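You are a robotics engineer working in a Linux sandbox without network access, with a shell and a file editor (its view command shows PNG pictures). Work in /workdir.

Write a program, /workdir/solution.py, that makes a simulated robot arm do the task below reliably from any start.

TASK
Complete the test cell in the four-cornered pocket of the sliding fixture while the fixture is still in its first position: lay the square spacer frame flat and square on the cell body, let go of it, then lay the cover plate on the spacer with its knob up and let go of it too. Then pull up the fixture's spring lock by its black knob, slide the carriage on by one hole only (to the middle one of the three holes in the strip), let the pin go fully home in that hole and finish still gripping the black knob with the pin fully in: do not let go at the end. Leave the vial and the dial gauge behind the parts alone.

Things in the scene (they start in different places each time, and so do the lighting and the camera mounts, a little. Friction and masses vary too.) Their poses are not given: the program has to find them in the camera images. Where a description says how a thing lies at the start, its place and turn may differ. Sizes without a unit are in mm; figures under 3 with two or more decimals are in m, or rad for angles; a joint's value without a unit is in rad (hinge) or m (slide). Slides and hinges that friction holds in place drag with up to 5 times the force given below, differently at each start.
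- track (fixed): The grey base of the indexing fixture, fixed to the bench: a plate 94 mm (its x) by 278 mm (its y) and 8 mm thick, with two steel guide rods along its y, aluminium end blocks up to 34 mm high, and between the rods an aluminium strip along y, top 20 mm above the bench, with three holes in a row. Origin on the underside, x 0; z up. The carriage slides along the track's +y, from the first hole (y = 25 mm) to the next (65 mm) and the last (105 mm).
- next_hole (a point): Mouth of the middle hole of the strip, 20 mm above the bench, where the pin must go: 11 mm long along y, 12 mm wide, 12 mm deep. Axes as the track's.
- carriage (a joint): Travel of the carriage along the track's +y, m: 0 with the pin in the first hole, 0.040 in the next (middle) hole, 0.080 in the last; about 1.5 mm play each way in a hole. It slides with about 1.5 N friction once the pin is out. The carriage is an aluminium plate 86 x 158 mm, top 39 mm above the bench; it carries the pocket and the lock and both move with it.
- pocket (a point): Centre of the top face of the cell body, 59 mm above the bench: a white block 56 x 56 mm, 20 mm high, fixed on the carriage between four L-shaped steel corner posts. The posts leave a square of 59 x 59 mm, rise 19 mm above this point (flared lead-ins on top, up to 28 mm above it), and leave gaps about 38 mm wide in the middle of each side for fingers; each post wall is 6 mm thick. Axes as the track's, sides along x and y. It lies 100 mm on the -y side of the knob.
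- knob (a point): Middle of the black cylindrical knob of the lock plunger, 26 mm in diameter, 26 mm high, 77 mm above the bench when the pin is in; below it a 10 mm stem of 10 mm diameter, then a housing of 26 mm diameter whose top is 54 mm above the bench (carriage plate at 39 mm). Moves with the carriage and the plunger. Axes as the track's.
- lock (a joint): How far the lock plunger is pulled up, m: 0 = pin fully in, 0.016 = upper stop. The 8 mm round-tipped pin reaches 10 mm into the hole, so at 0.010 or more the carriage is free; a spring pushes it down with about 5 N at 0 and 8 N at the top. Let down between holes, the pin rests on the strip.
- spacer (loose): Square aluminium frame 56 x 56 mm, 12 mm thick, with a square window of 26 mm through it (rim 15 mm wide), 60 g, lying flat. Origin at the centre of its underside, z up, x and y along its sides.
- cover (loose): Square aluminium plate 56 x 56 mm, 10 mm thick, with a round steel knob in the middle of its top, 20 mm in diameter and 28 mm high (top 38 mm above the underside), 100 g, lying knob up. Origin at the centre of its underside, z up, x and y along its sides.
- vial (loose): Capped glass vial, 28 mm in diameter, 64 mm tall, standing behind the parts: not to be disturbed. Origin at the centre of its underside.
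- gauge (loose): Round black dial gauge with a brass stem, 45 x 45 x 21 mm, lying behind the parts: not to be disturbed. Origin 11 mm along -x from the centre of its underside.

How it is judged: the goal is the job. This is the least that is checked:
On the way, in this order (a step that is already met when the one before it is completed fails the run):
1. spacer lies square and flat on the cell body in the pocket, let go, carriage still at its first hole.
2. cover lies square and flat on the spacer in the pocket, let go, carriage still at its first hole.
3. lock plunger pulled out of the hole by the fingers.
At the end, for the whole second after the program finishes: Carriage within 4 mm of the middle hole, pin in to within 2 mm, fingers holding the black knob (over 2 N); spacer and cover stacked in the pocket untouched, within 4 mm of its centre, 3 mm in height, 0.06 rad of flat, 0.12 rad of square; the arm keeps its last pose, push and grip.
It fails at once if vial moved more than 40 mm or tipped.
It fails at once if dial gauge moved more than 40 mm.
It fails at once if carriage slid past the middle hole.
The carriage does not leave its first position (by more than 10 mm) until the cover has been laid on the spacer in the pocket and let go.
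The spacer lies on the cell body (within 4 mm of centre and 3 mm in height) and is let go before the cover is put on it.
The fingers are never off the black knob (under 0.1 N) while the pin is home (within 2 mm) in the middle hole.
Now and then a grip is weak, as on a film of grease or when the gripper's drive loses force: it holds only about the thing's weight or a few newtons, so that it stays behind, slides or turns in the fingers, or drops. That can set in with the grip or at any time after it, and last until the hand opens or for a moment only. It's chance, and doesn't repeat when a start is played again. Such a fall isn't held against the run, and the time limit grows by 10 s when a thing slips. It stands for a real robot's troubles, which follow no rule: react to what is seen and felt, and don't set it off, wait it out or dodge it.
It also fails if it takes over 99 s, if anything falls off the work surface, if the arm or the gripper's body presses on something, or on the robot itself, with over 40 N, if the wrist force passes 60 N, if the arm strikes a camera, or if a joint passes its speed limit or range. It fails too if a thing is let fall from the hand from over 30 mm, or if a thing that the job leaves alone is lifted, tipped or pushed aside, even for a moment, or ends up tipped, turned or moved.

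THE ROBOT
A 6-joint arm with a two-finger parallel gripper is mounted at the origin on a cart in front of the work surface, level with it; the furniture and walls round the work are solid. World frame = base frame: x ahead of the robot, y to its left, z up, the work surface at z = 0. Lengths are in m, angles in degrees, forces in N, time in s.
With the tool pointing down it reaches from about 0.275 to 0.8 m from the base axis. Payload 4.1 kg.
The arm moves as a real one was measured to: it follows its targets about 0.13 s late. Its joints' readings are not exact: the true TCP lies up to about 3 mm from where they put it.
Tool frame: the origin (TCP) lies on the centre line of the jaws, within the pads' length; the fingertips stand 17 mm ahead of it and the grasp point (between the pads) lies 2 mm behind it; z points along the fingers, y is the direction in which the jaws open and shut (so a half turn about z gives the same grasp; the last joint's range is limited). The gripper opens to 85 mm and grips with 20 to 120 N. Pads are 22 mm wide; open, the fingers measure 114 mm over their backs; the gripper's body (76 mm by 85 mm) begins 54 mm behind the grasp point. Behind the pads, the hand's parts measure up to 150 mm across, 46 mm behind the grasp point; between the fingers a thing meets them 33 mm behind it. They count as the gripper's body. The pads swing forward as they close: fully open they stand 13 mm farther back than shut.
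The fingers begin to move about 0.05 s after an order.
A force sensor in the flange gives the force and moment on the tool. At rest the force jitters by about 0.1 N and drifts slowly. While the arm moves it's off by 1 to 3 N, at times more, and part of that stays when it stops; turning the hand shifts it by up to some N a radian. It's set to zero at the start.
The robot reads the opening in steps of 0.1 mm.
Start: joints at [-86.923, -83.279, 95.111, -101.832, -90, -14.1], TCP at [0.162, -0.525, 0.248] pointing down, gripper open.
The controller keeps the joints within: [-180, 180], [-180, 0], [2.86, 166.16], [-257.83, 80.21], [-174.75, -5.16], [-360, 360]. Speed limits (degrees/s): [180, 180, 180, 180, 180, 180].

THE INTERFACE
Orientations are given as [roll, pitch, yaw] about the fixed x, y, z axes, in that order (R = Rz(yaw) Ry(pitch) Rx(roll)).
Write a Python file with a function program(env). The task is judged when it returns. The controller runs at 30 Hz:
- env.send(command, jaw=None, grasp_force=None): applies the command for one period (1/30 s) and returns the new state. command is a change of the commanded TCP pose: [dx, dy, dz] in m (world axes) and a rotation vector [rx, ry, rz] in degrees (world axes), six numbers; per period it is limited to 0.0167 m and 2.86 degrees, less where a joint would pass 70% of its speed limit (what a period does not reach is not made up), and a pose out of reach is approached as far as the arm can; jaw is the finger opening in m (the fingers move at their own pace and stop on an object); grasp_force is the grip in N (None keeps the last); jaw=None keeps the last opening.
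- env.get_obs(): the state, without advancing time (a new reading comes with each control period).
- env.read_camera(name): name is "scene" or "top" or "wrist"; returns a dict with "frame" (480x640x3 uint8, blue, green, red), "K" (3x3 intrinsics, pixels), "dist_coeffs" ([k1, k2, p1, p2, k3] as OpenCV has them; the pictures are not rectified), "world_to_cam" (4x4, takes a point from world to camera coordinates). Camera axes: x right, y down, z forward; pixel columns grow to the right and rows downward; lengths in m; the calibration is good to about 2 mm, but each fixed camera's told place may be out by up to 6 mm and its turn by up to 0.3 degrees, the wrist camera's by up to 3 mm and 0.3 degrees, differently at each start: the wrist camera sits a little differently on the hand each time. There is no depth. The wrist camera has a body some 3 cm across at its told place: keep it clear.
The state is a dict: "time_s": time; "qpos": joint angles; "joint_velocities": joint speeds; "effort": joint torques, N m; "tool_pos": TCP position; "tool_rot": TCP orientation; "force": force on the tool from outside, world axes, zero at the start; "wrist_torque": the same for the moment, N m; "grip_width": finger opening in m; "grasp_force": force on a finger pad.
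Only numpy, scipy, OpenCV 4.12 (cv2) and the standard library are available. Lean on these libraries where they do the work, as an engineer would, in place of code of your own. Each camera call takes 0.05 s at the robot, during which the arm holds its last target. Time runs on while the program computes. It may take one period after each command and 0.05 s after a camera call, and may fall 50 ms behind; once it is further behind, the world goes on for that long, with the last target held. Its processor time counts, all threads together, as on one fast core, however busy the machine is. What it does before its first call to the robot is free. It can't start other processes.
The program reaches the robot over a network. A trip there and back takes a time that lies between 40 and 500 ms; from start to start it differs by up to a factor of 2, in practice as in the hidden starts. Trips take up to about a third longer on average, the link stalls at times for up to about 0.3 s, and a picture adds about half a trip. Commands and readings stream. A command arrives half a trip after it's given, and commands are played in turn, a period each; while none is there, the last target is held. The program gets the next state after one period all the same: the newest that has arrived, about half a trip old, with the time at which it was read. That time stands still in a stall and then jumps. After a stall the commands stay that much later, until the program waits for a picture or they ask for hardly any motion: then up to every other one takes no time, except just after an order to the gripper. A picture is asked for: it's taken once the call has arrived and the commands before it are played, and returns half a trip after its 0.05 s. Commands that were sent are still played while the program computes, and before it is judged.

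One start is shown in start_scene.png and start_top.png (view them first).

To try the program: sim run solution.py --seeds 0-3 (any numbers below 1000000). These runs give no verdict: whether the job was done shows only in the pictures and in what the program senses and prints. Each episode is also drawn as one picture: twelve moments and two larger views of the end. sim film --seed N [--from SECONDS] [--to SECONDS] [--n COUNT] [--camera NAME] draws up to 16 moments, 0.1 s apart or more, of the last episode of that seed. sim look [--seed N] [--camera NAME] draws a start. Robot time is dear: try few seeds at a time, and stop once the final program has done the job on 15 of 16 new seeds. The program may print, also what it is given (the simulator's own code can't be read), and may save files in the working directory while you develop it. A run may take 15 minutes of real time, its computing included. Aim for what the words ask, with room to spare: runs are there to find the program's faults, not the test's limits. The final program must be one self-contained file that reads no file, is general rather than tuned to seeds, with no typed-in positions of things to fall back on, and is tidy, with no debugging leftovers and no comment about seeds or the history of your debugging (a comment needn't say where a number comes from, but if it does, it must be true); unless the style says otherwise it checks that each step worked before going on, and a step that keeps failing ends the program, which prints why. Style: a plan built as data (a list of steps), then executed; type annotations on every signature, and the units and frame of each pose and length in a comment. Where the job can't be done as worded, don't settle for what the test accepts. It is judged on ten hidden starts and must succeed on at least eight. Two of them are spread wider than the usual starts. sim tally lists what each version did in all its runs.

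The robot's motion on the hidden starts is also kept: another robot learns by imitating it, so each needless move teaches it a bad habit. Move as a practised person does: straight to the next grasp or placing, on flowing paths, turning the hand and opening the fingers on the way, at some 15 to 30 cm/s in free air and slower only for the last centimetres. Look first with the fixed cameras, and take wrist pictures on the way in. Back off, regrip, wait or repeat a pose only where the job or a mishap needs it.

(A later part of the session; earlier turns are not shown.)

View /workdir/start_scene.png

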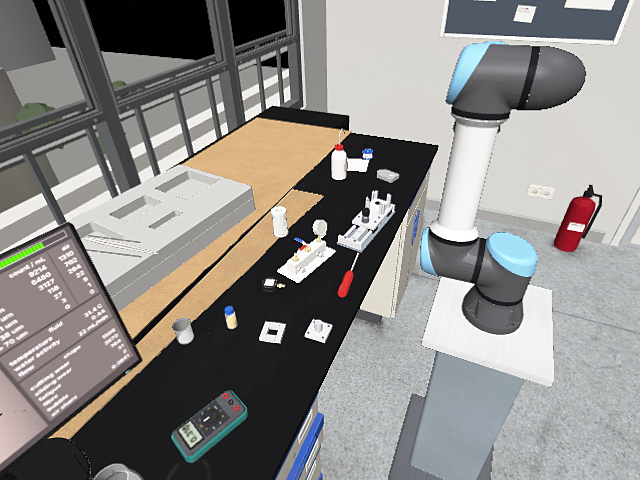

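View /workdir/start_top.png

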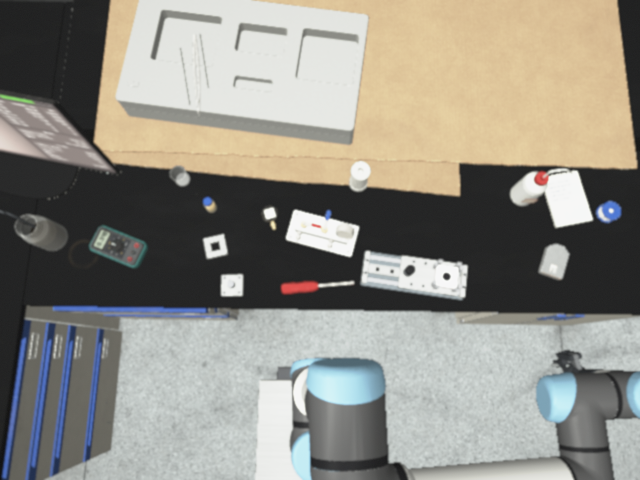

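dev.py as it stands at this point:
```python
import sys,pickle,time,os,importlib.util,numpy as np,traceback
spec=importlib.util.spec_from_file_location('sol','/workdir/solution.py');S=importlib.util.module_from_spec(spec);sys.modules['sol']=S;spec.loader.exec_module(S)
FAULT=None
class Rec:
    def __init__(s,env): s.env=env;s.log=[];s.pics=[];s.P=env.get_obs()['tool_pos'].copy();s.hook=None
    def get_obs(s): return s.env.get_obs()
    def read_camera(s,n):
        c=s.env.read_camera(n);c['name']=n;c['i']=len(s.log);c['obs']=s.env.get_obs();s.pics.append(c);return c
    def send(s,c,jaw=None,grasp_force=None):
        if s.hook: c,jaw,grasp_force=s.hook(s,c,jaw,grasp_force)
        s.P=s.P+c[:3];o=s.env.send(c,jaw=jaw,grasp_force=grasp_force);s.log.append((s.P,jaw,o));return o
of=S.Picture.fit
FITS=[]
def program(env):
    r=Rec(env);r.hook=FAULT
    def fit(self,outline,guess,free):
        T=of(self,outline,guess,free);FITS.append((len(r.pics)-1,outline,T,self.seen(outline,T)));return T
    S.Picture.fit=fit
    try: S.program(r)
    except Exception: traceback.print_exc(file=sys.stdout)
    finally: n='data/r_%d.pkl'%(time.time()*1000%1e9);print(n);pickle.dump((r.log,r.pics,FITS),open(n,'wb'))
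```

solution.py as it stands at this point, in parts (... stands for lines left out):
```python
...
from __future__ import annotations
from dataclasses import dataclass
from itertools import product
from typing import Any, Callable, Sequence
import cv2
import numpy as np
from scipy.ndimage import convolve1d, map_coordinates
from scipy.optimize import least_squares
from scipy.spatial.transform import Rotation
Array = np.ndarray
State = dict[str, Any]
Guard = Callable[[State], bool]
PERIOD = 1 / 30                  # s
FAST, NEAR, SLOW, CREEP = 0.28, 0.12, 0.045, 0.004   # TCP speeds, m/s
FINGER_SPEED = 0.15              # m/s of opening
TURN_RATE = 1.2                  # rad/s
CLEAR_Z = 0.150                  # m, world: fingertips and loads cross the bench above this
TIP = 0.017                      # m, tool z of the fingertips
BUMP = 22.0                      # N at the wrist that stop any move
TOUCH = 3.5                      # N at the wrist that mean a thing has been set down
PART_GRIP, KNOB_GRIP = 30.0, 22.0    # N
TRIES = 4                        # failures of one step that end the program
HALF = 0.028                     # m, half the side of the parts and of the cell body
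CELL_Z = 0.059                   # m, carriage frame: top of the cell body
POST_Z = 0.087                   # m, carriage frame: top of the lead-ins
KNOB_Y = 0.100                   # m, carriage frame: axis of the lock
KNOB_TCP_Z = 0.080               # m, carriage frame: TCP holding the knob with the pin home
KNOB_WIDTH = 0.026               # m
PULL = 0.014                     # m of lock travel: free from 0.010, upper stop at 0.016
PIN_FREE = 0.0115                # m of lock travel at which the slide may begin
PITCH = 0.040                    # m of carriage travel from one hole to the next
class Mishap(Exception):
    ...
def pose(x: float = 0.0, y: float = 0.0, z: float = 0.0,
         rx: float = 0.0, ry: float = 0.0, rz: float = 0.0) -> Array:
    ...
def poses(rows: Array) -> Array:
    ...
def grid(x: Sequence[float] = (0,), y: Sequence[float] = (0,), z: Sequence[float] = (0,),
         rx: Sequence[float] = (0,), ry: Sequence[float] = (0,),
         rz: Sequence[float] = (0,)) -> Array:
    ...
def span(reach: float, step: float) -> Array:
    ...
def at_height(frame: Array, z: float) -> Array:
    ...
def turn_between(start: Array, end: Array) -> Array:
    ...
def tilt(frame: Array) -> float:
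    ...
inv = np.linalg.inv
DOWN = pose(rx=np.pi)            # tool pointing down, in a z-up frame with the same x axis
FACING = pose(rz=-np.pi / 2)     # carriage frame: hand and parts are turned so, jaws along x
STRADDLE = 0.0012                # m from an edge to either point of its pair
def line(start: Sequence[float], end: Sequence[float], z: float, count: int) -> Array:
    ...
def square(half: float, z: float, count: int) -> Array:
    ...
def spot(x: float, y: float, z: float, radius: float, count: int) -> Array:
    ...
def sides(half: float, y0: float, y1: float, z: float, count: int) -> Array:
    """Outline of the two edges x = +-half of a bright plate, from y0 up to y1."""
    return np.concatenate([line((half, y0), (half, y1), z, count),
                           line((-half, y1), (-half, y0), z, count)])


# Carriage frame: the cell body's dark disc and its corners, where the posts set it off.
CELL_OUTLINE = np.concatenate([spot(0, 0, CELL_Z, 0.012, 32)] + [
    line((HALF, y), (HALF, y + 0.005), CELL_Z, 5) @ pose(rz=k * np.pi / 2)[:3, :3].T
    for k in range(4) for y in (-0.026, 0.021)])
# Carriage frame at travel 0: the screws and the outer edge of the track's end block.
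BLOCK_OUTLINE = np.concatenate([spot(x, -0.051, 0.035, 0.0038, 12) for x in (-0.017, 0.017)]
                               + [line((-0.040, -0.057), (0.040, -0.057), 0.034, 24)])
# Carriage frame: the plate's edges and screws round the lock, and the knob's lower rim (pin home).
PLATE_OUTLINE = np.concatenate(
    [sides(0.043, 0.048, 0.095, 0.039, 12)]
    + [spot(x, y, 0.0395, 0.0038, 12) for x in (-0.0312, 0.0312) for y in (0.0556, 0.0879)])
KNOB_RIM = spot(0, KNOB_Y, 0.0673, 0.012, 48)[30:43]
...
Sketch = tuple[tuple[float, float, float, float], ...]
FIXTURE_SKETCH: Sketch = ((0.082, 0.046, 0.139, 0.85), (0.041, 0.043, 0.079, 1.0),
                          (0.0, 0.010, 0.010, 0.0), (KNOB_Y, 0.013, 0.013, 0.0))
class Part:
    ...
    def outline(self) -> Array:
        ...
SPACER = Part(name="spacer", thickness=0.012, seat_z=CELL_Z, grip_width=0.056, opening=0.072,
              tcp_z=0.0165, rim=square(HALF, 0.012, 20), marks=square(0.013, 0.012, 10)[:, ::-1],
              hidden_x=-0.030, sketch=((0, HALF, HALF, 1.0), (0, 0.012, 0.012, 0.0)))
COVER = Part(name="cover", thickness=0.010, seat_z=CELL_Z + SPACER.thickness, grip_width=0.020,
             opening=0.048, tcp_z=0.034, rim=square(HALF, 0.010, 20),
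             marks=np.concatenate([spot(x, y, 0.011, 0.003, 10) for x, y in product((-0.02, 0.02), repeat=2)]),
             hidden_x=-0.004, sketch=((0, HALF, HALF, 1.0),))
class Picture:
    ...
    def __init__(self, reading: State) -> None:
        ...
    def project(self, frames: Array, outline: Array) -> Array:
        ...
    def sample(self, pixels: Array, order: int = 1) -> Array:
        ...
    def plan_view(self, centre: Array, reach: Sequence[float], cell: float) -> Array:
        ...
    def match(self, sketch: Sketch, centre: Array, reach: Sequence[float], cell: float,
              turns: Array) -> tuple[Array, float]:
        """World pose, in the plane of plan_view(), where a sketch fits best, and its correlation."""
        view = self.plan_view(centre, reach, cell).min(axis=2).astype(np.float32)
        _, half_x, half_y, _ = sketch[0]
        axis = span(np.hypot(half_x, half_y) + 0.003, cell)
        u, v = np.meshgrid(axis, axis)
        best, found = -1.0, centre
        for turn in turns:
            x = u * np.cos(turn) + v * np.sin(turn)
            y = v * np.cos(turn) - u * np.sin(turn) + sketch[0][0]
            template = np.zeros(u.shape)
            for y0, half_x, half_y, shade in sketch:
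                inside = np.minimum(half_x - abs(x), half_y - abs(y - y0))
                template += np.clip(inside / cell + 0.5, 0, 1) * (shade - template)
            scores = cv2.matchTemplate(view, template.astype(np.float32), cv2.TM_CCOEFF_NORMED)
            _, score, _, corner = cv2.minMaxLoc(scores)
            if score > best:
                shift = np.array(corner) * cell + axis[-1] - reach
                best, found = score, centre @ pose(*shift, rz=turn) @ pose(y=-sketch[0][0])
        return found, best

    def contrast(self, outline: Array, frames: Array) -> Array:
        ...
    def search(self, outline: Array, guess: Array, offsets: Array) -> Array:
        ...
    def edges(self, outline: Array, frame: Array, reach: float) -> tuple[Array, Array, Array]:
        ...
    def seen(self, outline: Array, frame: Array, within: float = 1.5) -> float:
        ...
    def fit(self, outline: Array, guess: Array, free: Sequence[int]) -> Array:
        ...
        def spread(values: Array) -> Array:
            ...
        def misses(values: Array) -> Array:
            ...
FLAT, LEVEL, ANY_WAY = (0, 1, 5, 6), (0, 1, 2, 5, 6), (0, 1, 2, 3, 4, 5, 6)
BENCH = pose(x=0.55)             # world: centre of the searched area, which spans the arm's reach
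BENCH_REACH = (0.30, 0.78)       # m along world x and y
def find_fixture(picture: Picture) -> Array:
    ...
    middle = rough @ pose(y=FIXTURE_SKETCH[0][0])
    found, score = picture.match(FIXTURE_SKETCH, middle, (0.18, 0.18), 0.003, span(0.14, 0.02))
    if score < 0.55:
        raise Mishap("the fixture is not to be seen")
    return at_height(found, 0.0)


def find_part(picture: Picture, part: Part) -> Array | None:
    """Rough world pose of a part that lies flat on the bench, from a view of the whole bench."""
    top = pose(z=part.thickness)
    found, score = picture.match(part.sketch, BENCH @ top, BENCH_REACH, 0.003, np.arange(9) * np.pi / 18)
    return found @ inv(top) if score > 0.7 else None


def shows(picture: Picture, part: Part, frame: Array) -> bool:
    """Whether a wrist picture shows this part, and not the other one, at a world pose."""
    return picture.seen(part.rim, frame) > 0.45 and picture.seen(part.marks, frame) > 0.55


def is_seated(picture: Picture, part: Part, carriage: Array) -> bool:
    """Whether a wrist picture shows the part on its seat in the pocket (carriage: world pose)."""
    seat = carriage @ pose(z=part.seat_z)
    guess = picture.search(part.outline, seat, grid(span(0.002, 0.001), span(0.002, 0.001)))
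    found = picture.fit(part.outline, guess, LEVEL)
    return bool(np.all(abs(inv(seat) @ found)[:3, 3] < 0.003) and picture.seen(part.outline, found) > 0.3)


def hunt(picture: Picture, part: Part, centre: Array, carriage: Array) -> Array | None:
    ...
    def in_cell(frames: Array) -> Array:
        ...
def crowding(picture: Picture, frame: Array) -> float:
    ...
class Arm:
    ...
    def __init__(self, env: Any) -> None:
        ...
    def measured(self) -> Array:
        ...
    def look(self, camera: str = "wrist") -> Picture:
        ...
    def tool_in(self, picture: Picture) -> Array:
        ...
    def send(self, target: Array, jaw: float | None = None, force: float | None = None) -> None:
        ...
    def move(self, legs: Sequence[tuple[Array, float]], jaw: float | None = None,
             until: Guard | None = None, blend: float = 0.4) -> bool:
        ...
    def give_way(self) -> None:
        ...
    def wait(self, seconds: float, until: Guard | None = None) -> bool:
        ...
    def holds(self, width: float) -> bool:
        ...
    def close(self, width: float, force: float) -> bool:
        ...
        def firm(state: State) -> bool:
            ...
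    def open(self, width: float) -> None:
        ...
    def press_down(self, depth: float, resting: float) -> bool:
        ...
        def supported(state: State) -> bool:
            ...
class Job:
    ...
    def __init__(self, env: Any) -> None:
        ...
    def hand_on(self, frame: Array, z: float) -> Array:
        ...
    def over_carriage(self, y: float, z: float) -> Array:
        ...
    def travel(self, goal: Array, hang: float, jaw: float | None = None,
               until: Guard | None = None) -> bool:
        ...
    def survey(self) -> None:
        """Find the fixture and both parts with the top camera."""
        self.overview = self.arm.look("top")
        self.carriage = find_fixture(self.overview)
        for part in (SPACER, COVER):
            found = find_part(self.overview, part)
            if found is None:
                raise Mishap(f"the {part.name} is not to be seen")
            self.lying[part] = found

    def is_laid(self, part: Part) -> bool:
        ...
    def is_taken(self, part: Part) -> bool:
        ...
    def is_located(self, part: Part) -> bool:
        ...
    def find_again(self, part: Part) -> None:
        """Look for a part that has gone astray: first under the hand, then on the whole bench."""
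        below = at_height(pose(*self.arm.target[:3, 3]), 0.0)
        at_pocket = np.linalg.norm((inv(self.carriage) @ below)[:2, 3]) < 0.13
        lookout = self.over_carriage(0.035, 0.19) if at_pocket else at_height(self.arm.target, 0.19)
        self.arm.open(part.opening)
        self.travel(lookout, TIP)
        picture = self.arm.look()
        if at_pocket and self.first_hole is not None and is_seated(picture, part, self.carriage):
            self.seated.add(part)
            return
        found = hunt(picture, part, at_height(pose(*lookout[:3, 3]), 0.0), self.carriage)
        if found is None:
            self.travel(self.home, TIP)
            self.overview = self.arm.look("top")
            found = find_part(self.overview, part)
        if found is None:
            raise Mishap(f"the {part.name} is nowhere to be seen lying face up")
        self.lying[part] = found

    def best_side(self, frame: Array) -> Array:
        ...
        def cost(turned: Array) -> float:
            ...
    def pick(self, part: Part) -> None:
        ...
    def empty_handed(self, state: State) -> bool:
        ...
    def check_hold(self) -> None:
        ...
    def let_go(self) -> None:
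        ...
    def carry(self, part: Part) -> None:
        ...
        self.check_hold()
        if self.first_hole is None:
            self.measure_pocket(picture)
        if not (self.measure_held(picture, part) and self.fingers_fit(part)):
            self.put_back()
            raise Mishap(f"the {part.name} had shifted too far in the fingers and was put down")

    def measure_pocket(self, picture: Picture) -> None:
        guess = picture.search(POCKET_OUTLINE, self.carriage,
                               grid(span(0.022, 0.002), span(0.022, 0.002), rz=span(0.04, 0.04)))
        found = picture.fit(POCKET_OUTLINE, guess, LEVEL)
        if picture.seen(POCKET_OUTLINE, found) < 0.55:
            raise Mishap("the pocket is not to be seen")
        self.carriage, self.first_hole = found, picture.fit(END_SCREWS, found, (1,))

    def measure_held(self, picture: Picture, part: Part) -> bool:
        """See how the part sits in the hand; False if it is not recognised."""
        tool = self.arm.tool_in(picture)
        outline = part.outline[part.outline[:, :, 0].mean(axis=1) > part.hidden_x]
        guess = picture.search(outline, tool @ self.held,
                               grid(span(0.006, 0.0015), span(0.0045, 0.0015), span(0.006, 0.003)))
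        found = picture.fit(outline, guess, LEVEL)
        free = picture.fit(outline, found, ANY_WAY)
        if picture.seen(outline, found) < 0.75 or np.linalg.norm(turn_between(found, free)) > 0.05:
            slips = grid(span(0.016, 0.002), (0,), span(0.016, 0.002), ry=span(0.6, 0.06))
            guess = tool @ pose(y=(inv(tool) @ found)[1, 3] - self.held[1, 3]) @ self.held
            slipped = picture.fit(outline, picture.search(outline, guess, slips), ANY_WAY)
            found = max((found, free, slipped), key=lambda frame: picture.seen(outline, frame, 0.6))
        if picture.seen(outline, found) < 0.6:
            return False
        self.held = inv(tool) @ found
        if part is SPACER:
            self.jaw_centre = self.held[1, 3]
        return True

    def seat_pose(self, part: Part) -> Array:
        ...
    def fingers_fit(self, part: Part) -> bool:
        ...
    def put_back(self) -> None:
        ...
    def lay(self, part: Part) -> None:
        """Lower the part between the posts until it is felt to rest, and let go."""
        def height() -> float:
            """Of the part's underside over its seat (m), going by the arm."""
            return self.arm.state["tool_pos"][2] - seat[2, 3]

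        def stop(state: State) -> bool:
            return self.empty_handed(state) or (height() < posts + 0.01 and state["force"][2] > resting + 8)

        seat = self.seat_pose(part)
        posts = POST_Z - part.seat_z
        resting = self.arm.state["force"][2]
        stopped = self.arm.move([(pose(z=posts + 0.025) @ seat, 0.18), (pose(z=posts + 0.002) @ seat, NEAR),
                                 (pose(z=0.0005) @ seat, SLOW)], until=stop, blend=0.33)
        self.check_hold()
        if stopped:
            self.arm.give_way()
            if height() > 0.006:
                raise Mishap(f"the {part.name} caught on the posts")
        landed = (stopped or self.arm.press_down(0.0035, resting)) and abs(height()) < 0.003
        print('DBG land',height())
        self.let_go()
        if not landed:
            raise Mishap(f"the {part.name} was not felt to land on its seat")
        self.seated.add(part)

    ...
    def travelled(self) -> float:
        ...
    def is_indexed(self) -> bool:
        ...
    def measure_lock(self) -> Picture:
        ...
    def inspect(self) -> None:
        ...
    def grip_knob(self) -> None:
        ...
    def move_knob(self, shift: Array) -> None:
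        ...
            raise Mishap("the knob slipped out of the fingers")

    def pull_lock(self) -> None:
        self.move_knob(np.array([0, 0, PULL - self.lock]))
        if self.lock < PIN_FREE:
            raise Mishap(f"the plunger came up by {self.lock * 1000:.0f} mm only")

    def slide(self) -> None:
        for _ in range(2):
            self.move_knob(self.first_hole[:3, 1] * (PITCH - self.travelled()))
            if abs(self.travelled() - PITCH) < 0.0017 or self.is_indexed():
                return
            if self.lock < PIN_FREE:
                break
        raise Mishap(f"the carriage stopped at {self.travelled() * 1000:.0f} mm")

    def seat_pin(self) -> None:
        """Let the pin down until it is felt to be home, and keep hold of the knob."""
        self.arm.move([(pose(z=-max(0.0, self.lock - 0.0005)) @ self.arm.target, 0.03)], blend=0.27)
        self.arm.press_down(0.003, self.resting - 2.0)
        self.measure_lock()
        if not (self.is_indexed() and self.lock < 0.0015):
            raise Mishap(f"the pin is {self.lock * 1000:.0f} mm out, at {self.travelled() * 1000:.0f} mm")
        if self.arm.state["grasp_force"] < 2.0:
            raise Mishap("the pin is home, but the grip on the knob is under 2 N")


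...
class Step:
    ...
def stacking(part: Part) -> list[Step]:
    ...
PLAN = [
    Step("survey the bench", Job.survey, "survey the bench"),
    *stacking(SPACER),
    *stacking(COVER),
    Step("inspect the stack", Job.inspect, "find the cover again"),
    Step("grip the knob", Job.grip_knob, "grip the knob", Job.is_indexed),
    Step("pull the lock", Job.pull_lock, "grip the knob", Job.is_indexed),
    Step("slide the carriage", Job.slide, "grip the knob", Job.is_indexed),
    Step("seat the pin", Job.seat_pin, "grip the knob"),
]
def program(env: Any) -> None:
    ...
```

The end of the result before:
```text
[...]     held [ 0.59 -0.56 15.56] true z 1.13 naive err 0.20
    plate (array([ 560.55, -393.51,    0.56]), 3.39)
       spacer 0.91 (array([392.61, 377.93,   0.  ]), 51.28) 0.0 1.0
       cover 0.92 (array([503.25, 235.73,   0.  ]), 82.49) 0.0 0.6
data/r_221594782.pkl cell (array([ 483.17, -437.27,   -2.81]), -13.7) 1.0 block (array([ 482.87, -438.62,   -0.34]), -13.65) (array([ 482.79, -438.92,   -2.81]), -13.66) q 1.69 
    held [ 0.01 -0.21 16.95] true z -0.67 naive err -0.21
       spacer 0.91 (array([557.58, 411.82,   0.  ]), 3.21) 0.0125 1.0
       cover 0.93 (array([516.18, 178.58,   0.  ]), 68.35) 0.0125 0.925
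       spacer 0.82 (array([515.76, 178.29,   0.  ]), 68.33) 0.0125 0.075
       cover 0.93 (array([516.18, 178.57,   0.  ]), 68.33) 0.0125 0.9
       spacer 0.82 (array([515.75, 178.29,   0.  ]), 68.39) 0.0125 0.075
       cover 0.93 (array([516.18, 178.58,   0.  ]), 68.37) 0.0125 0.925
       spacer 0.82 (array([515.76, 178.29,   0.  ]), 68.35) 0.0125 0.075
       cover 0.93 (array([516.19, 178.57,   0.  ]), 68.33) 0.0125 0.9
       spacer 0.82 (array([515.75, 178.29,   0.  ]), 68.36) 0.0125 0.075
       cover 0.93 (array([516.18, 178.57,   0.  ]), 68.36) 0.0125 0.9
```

```bash
cd /workdir; python3 - <<'E'
s=open('solution.py').read()
def rep(a,b):
    global s
    assert s.count(a)==1,(a,s.count(a)); s=s.replace(a,b)
rep("spot(x, -0.051, 0.035, 0.0038, 12)","spot(x, -0.0514, 0.035, 0.0038, 12)")
rep("line((-0.040, -0.057), (0.040, -0.057), 0.034, 24)","line((-0.040, -0.0574), (0.040, -0.0574), 0.034, 24)")
a=s.index("    def measure_pocket(");b=s.index("    def measure_held(")
s=s[:a]+'''    def measure_pocket(self, picture: Picture) -> None:
        """The end block gives the track's height and turn, the cell body the carriage's place."""
        cell = picture.search(np.concatenate([CELL_OUTLINE, BLOCK_OUTLINE]), self.carriage,
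                              grid(span(0.022, 0.002), span(0.022, 0.002), rz=span(0.04, 0.04)))
        block = picture.search(BLOCK_OUTLINE, cell, grid(span(0.002, 0.001), span(0.004, 0.001)))
        block = picture.fit(BLOCK_OUTLINE, block, LEVEL)
        cell = picture.search(CELL_OUTLINE, block, grid(span(0.001, 0.001), span(0.004, 0.001)))
        cell = picture.fit(CELL_OUTLINE, cell, FLAT)
        if min(picture.seen(CELL_OUTLINE, cell), picture.seen(BLOCK_OUTLINE, block)) < 0.6:
            raise Mishap("the pocket is not to be seen")
        self.carriage, self.first_hole = cell, block

'''+s[b:]
rep('''              turns: Array) -> tuple[Array, float]:
        """World pose, in the plane of plan_view(), where a sketch fits best, and its correlation."""
''','''              turns: Array, allowed: Array | None = None) -> tuple[Array, float]:
        """World pose, in the plane of plan_view(), where a sketch fits best, and its correlation.

        `allowed` marks the cells of that view in which the sketch's middle may lie.
        """
''')
rep('''            _, score, _, corner = cv2.minMaxLoc(scores)
''','''            if allowed is not None:
                margin = len(axis) // 2
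                scores *= allowed[margin:-margin, margin:-margin]
            _, score, _, corner = cv2.minMaxLoc(scores)
''')
a=s.index("def find_part(");b=s.index("def shows(")
s=s[:a]+'''def find_part(picture: Picture, part: Part, before: Picture | None = None) -> Array | None:
    """Rough world pose of a part lying flat, from a view of the whole bench.

    Given an earlier view, it looks only where something bright has turned up since.
    """
    top, cell = pose(z=part.thickness), 0.003

    def brightness(source: Picture, size: int) -> Array:
        view = source.plan_view(BENCH @ top, BENCH_REACH, cell).min(axis=2)
        return cv2.blur(view.astype(np.float32), (size, size))

    hollow = brightness(picture, 5) < 0.75 * brightness(picture, 17)
    allowed = hollow == (part is SPACER)
    if before is not None:
        allowed &= brightness(picture, 17) > brightness(before, 17) + 30
    found, score = picture.match(part.sketch, BENCH @ top, BENCH_REACH, cell, np.arange(9) * np.pi / 18, allowed)
    return found @ inv(top) if score > 0.65 else None


'''+s[b:]
rep('''            self.overview = self.arm.look("top")
            found = find_part(self.overview, part)
''','''            found = find_part(self.arm.look("top"), part, self.overview)
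''')
rep("np.all(abs(inv(seat) @ found)[:3, 3] < 0.003)","np.all(abs(inv(seat) @ found)[:3, 3] < 0.0035)")
rep("(pose(z=0.0005) @ seat, SLOW)","(pose(z=0.0003) @ seat, SLOW)")
open('solution.py','w').write(s)
E
cat > off.py <<'E'
from solution import *
import pickle,time,glob
np.set_printoptions(precision=2,suppress=True,linewidth=200)
def f(T): return (T[:3,3]*1000,round(float(np.degrees(np.arctan2(T[1,0],T[0,0]))),2))
for fn in sorted(glob.glob('data/r_*')):
    log,pics,fits=pickle.load(open(fn,'rb'))
    P=Picture(pics[3]);T=Picture(pics[1]);j=Job.__new__(Job);j.carriage=find_fixture(T);j.measure_pocket(P);print(f(j.carriage),f(j.first_hole),j.travelled()*1e3)
    for p in (SPACER,COVER):
        fr=find_part(T,p);v=T.plan_view(fr@pose(z=.011),(.024,.024),.003).min(2);print('   ',f(fr),v[6:11,6:11].mean()/v.mean())
    if len(pics)>4 and '594782' in fn: print(is_seated(Picture(pics[4]),SPACER,j.carriage),find_part(Picture(pics[5]),SPACER,T))
E
OMP_NUM_THREADS=1 python3 off.py;  sim run dev.py --seeds 2,4,6,7
```

```text
(array([ 481.66, -459.33,    0.69]), -15.92) (array([ 481.88, -459.17,    0.69]), -16.09) -0.2118244633111943
    (array([529., 414.,   0.]), 80.0) 0.2737113696155187
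    (array([499., 162.,   0.]), 50.0) 0.9470949374224829
(array([ 546.31, -340.13,    0.53]), 15.89) (array([ 546.36, -339.96,    0.53]), 15.98) -0.15285747799598237
    (array([382., 378.,   0.]), 10.0) 0.23004584507759707
    (array([487., 279.,   0.]), 40.0) 0.850161875855502
(array([ 500.81, -450.98,   -0.67]), -6.93) (array([ 500.92, -450.91,   -0.67]), -7.02) -0.08703043424784784
    (array([445., 195.,   0.]), 40.0) 0.22926087716232746
    (array([391., 375.,   0.]), 50.0) 0.8086887186195727
(array([ 560.26, -393.4 ,    1.58]), 3.35) (array([ 560.44, -394.84,    1.58]), 3.34) 1.4448300604745778
    (array([394., 378.,   0.]), 50.0) 0.2440875199426953
    (array([502., 237.,   0.]), 80.0) 0.8897663812760831
(array([ 483.11, -437.75,   -0.34]), -13.65) (array([ 482.96, -438.23,   -0.34]), -13.64) 0.5039266749337634
    (array([559., 411.,   0.]), 0.0) 0.24952720905172415
    (array([517., 180.,   0.]), 70.0) 0.8910610270659668
True None
seed 2: ran (30.49 s, 0.17 s of it while the program computed)
  peaks (forces smoothed over 0.04 s; joint_speed as a share of its limit): {'wrist_N': 12.14, 'joint_speed': 0.28}
  printed:
      0.4 s  survey the bench: done
      6.4 s  pick up the spacer: done
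     10.6 s  carry the spacer: done
    DBG land 7.659687282474126e-06
     12.8 s  lay the spacer: done
     17.5 s  pick up the cover: done
     20.9 s  carry the cover: done
    DBG land -0.0001266017504990974
     22.9 s  lay the cover: done
    DBG lock 0.6 0.6 [-0.4 -1.1 -0.1]
     24.1 s  inspect the stack: done
     25.3 s  grip the knob: done
    DBG lock 0.4 12.8 [ 3.7 -4.5 -7.9]
     26.2 s  pull the lock: done
    DBG lock 39.7 13.2 [ 4.  -5.1 -7.5]
     27.7 s  slide the carriage: done
    DBG lock 39.9 0.1 [-2.9  1.7 12.1]
     29.1 s  seat the pin: done
    Finished: carriage at 39.9 mm, pin 0.1 mm out, grip 27 N.
    data/r_221696493.pkl
seed 4: ran (29.65 s, 0.17 s of it while the program computed)
  peaks (forces smoothed over 0.04 s; joint_speed as a share of its limit): {'wrist_N': 13.46, 'joint_speed': 0.31}
  printed:
      0.5 s  survey the bench: done
      6.0 s  pick up the spacer: done
      9.6 s  carry the spacer: done
    DBG land -0.0009737149758331787
     12.0 s  lay the spacer: done
     16.6 s  pick up the cover: done
     19.7 s  carry the cover: done
    DBG land -0.0004206000860780962
     21.7 s  lay the cover: done
    DBG lock 1.1 -0.1 [ 1.   1.1 -0.4]
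     23.0 s  inspect the stack: done
     24.2 s  grip the knob: done
    DBG lock 1.0 12.9 [ 1.6 -0.1 -7.9]
     25.2 s  pull the lock: done
    DBG lock 39.2 13.3 [ 2.2 -4.3 -7.7]
     26.7 s  slide the carriage: done
    DBG lock 39.4 -0.3 [-5.9  1.1 12.2]
     28.3 s  seat the pin: done
    Finished: carriage at 39.4 mm, pin -0.3 mm out, grip 26 N.
    data/r_221695167.pkl
seed 6: ran (29.82 s, 0.12 s of it while the program computed)
  peaks (forces smoothed over 0.04 s; joint_speed as a share of its limit): {'wrist_N': 13.16, 'joint_speed': 0.24}
  printed:
      0.4 s  survey the bench: done
      5.6 s  pick up the spacer: done
      9.0 s  carry the spacer: done
    DBG land 0.0006059787540460826
     10.9 s  lay the spacer: done
     16.2 s  pick up the cover: done
     20.2 s  carry the cover: done
    DBG land 0.0003080791264623295
     22.1 s  lay the cover: done
    DBG lock -0.3 0.3 [-0.2 -1.5 -0.3]
     23.3 s  inspect the stack: done
     24.5 s  grip the knob: done
    DBG lock -0.5 12.9 [ 3.  -2.9 -7.6]
     25.5 s  pull the lock: done
    DBG lock 39.2 13.4 [ 3.7 -7.4 -7.3]
     27.0 s  slide the carriage: done
    DBG lock 39.4 0.0 [-4.  -0.7 12.2]
     28.4 s  seat the pin: done
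    Finished: carriage at 39.4 mm, pin 0.0 mm out, grip 26 N.
    data/r_221695901.pkl
seed 7: ran (32.49 s, 0.12 s of it while the program computed)
  peaks (forces smoothed over 0.04 s; joint_speed as a share of its limit): {'wrist_N': 15.91, 'joint_speed': 0.39}
  printed:
      0.6 s  survey the bench: done
      6.4 s  pick up the spacer: done
     10.6 s  carry the spacer: done
    DBG land -0.0002372254468771401
     12.8 s  lay the spacer: done
     18.2 s  pick up the cover: done
     22.2 s  carry the cover: done
    DBG land -6.595294007612218e-05
     24.2 s  lay the cover: done
    DBG lock -0.3 0.1 [ 0.3 -1.4  1.1]
     25.5 s  inspect the stack: done
     26.8 s  grip the knob: done
    DBG lock -0.6 13.2 [ 4.  -4.3 -7.7]
     27.8 s  pull the lock: done
    DBG lock 39.2 13.6 [ 5.4 -9.5 -7.7]
     29.4 s  slide the carriage: done
    DBG lock 39.4 -0.1 [-2.8 -0.1 15.4]
     31.1 s  seat the pin: done
    Finished: carriage at 39.4 mm, pin -0.1 mm out, grip 27 N.
    data/r_221699199.pkl
seed 2 drawn, picture: /workdir/pics/film_12_2.png
seed 4 drawn, picture: /workdir/pics/film_12_4.png
seed 6 drawn, picture: /workdir/pics/film_12_6.png
seed 7 drawn, picture: /workdir/pics/film_12_7.png
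4 run
```

```bash
cd /workdir; sed -i 's/< 0.75 \* brightness/< 0.55 * brightness/' solution.py
cat > mk.py <<'E'
import sys
def mk(name,faults):
    d=open('dev.py').read()
    d=d.replace("FAULT=None",f'''FAULTS={faults!r}
cur=[None,0];act=[]
def FAULT(s,c,jaw,gf):
    f=sys._getframe();key=None
    while f:
        if f.f_code.co_name=='program' and 'step' in f.f_locals: key=f.f_locals['step'].name;break
        f=f.f_back
    if key!=cur[0]: cur[:]=[key,0]
    cur[1]+=1
    for F in list(FAULTS):
        if F[0]==key and F[1]==cur[1]:
            FAULTS.remove(F);print('INJECT',F);act[:]=[F[3]];return c,s.env.get_obs()['grip_width']+F[2],gf
    if act:
        act[0]-=1
        if jaw is not None: act.clear()
        elif act[0]<=0: act.clear();return c,0.0,gf
    return c,jaw,gf
''')
    open(name,'w').write(d)
if __name__=='__main__':
    mk('f1.py',[('carry the spacer',35,.006,6),('carry the cover',2,.006,12),('pull the lock',8,.004,5),('slide the carriage',16,.004,8)])
    mk('f2.py',[('lay the spacer',16,.006,6),('carry the cover',40,.006,8),('slide the carriage',2,.004,3)])
E
python3 mk.py; sim run f1.py --seeds 6; sim run f2.py --seeds 7
```

```text
seed 6: ran (48.23 s, 1.32 s of it while the program computed)
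  peaks (forces smoothed over 0.04 s; joint_speed as a share of its limit): {'wrist_N': 16.49, 'joint_speed': 0.51}
  printed:
      0.4 s  survey the bench: done
      5.6 s  pick up the spacer: done
    INJECT ('carry the spacer', 35, 0.006, 6)
      7.2 s  carry the spacer: the spacer slipped out of the fingers
      8.3 s  find the spacer again: done
     12.8 s  pick up the spacer: done
     15.7 s  carry the spacer: done
    DBG land -0.0005139706254810167
     18.0 s  lay the spacer: done
     23.4 s  pick up the cover: done
    INJECT ('carry the cover', 2, 0.006, 12)
     24.1 s  carry the cover: the cover slipped out of the fingers
     25.3 s  find the cover again: done
     28.3 s  pick up the cover: done
     32.2 s  carry the cover: done
    DBG land -0.00022320881983493857
     34.2 s  lay the cover: done
    DBG lock -0.3 0.1 [ 1.5 -0.3 -0.7]
     35.4 s  inspect the stack: done
     36.7 s  grip the knob: done
    INJECT ('pull the lock', 8, 0.004, 5)
    DBG lock -0.6 3.3 [ 1.6 -3.1 -5.9]
     37.6 s  pull the lock: the plunger came up by 3 mm only
    DBG lock -0.6 3.4 [ 1.9 -3.5 -5.9]
    DBG lock -0.6 0.2 [-0.3 -1.3 -0.4]
     39.4 s  grip the knob: done
    DBG lock -0.6 13.0 [ 1.8 -2.8 -7.4]
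     40.3 s  pull the lock: done
    INJECT ('slide the carriage', 16, 0.004, 8)
    DBG lock 24.9 10.1 [ 1.6 -6.3 -0.7]
     41.9 s  slide the carriage: the carriage stopped at 25 mm
    DBG lock 25.2 10.1 [ 0.6 -5.6 -0.6]
    DBG lock 25.2 9.9 [ 0.9 -0.9  0. ]
     43.6 s  grip the knob: done
    DBG lock 25.3 12.6 [ 1.7 -2.5 -8.6]
     44.4 s  pull the lock: done
    DBG lock 39.1 13.0 [ 2.7 -6.7 -7.3]
     45.3 s  slide the carriage: done
    DBG lock 39.4 -0.1 [-6.8 -0.5 14.9]
     46.8 s  seat the pin: done
    Finished: carriage at 39.4 mm, pin -0.1 mm out, grip 26 N.
    data/r_221757188.pkl
seed 6 drawn, picture: /workdir/pics/film_13_6.png
1 run
seed 7: ran (42.13 s, 0.68 s of it while the program computed)
  peaks (forces smoothed over 0.04 s; joint_speed as a share of its limit): {'wrist_N': 42.35, 'joint_speed': 0.52}
  printed:
      0.6 s  survey the bench: done
      6.4 s  pick up the spacer: done
     10.6 s  carry the spacer: done
    INJECT ('lay the spacer', 16, 0.006, 6)
     11.6 s  lay the spacer: the spacer slipped out of the fingers
     13.2 s  find the spacer again: done
     18.2 s  pick up the cover: done
    INJECT ('carry the cover', 40, 0.006, 8)
     20.1 s  carry the cover: the cover slipped out of the fingers
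     21.3 s  find the cover again: done
     24.9 s  pick up the cover: done
     28.2 s  carry the cover: done
    DBG land 4.832184564106112e-05
     30.1 s  lay the cover: done
    DBG lock -0.4 0.1 [-0.  -1.3  0.1]
     31.4 s  inspect the stack: done
     32.7 s  grip the knob: done
    DBG lock -0.6 13.1 [ 4.1 -4.5 -8.6]
     33.7 s  pull the lock: done
    INJECT ('slide the carriage', 2, 0.004, 3)
     34.4 s  slide the carriage: the hand met 24 N of resistance
    DBG lock -0.7 0.2 [-4.4 12.3 16.7]
    DBG lock -1.8 0.1 [-0.2 -1.2  0.5]
     36.4 s  grip the knob: done
    DBG lock -1.7 12.8 [ 3.  -4.1 -8.3]
     37.4 s  pull the lock: done
    DBG lock 39.1 13.5 [ 4.6 -9.3 -7. ]
     39.0 s  slide the carriage: done
    DBG lock 39.3 -0.0 [-4.7  0.4 17.4]
     40.7 s  seat the pin: done
    Finished: carriage at 39.3 mm, pin -0.0 mm out, grip 27 N.
    data/r_221794319.pkl
seed 7 drawn, picture: /workdir/pics/film_14_7.png
1 run
```

```bash
cd /workdir; python3 - <<'E'
s=open('solution.py').read()
def rep(a,b):
    global s
    assert s.count(a)==1,(a,s.count(a)); s=s.replace(a,b)
a=s.index("    def slide(");b=s.index("    def seat_pin(")
s=s[:a]+'''    def slide(self) -> None:
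        """Slide to the middle hole. Near it the pin may drop in by itself, so the grip is kept."""
        for tolerance in (0.0017, 0.004):
            self.move_knob(self.first_hole[:3, 1] * (PITCH - self.travelled()))
            short = abs(PITCH - self.travelled())
            if short < tolerance or self.is_indexed():
                return
            if self.lock < PIN_FREE and short > 0.006:
                break
        raise Mishap(f"the carriage stopped at {self.travelled() * 1000:.0f} mm")

'''+s[b:]
rep('''        lookout = self.over_carriage(0.035, 0.19) if at_pocket else at_height(self.arm.target, 0.19)
''','''        lookout = (self.over_carriage(0.035, 0.17) if at_pocket
                   else at_height(self.arm.target, max(0.12, self.arm.target[2, 3])))
''')
open('solution.py','w').write(s)
from mk import mk
mk('f1.py',[('lay the spacer',3,.006,6),('carry the cover',50,.0025,1)])
mk('f2.py',[('carry the spacer',50,.002,1),('lay the cover',5,.006,8)])
mk('f3.py',[('carry the spacer',62,.006,6),('carry the cover',72,.006,8)])
E
sim run f1.py --seeds 8; sim run f2.py --seeds 9; sim run f3.py --seeds 10
```

```text
seed 8: ran (35.98 s, 2.49 s of it while the program computed)
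  peaks (forces smoothed over 0.04 s; joint_speed as a share of its limit): {'wrist_N': 5.33, 'joint_speed': 0.32}
  printed:
      0.5 s  survey the bench: done
      5.6 s  pick up the spacer: done
      9.1 s  carry the spacer: done
    INJECT ('lay the spacer', 3, 0.006, 6)
      9.6 s  lay the spacer: the spacer slipped out of the fingers
     11.0 s  find the spacer again: done
     16.0 s  pick up the cover: done
    INJECT ('carry the cover', 50, 0.0025, 1)
     20.2 s  carry the cover: done
    DBG land -0.0033102491918662047
     23.2 s  lay the cover: the cover was not felt to land on its seat
     27.5 s  find the cover again: the cover is nowhere to be seen lying face up
     29.8 s  find the cover again: the cover is nowhere to be seen lying face up
     32.2 s  find the cover again: the cover is nowhere to be seen lying face up
     34.6 s  find the cover again: the cover is nowhere to be seen lying face up
    Giving up: 'find the cover again' failed 4 times, last because the cover is nowhere to be seen lying face up.
    data/r_221854969.pkl
seed 8 drawn, picture: /workdir/pics/film_15_8.png
1 run
seed 9: ran (34.21 s, 2.51 s of it while the program computed)
  peaks (forces smoothed over 0.04 s; joint_speed as a share of its limit): {'wrist_N': 8.4, 'joint_speed': 0.24}
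  printed:
      0.5 s  survey the bench: done
      5.8 s  pick up the spacer: done
    INJECT ('carry the spacer', 50, 0.002, 1)
      9.0 s  carry the spacer: done
    DBG land -0.0009806514904979746
     11.4 s  lay the spacer: done
     16.5 s  pick up the cover: done
     20.2 s  carry the cover: done
    INJECT ('lay the cover', 5, 0.006, 8)
     20.9 s  lay the cover: the cover slipped out of the fingers
     25.4 s  find the cover again: the cover is nowhere to be seen lying face up
     27.9 s  find the cover again: the cover is nowhere to be seen lying face up
     30.4 s  find the cover again: the cover is nowhere to be seen lying face up
     32.8 s  find the cover again: the cover is nowhere to be seen lying face up
    Giving up: 'find the cover again' failed 4 times, last because the cover is nowhere to be seen lying face up.
    data/r_221888414.pkl
seed 9 drawn, picture: /workdir/pics/film_16_9.png
1 run
seed 10: ran (51.54 s, 1.33 s of it while the program computed)
  peaks (forces smoothed over 0.04 s; joint_speed as a share of its limit): {'wrist_N': 16.65, 'joint_speed': 0.53}
  printed:
      0.5 s  survey the bench: done
      6.3 s  pick up the spacer: done
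    INJECT ('carry the spacer', 62, 0.006, 6)
      8.8 s  carry the spacer: the spacer slipped out of the fingers
     13.3 s  find the spacer again: done
     17.8 s  pick up the spacer: done
     20.4 s  carry the spacer: done
    DBG land -0.0009658368737705814
     22.8 s  lay the spacer: done
     27.7 s  pick up the cover: done
    INJECT ('carry the cover', 72, 0.006, 8)
     30.7 s  carry the cover: the cover slipped out of the fingers
     35.0 s  find the cover again: done
     39.0 s  pick up the cover: done
     41.4 s  carry the cover: done
    DBG land -0.0005148869018249957
     43.4 s  lay the cover: done
    DBG lock 1.1 0.3 [0.4 0.7 0.3]
     44.7 s  inspect the stack: done
     46.0 s  grip the knob: done
    DBG lock 1.0 12.8 [ 1.1 -1.  -8.2]
     47.0 s  pull the lock: done
    DBG lock 39.0 13.4 [ 1.7 -5.8 -7.5]
     48.5 s  slide the carriage: done
    DBG lock 39.3 -0.0 [-7.6  1.1 14.1]
     50.1 s  seat the pin: done
    Finished: carriage at 39.3 mm, pin -0.0 mm out, grip 26 N.
    data/r_221928545.pkl
seed 10 drawn, picture: /workdir/pics/film_17_10.png
1 run
```

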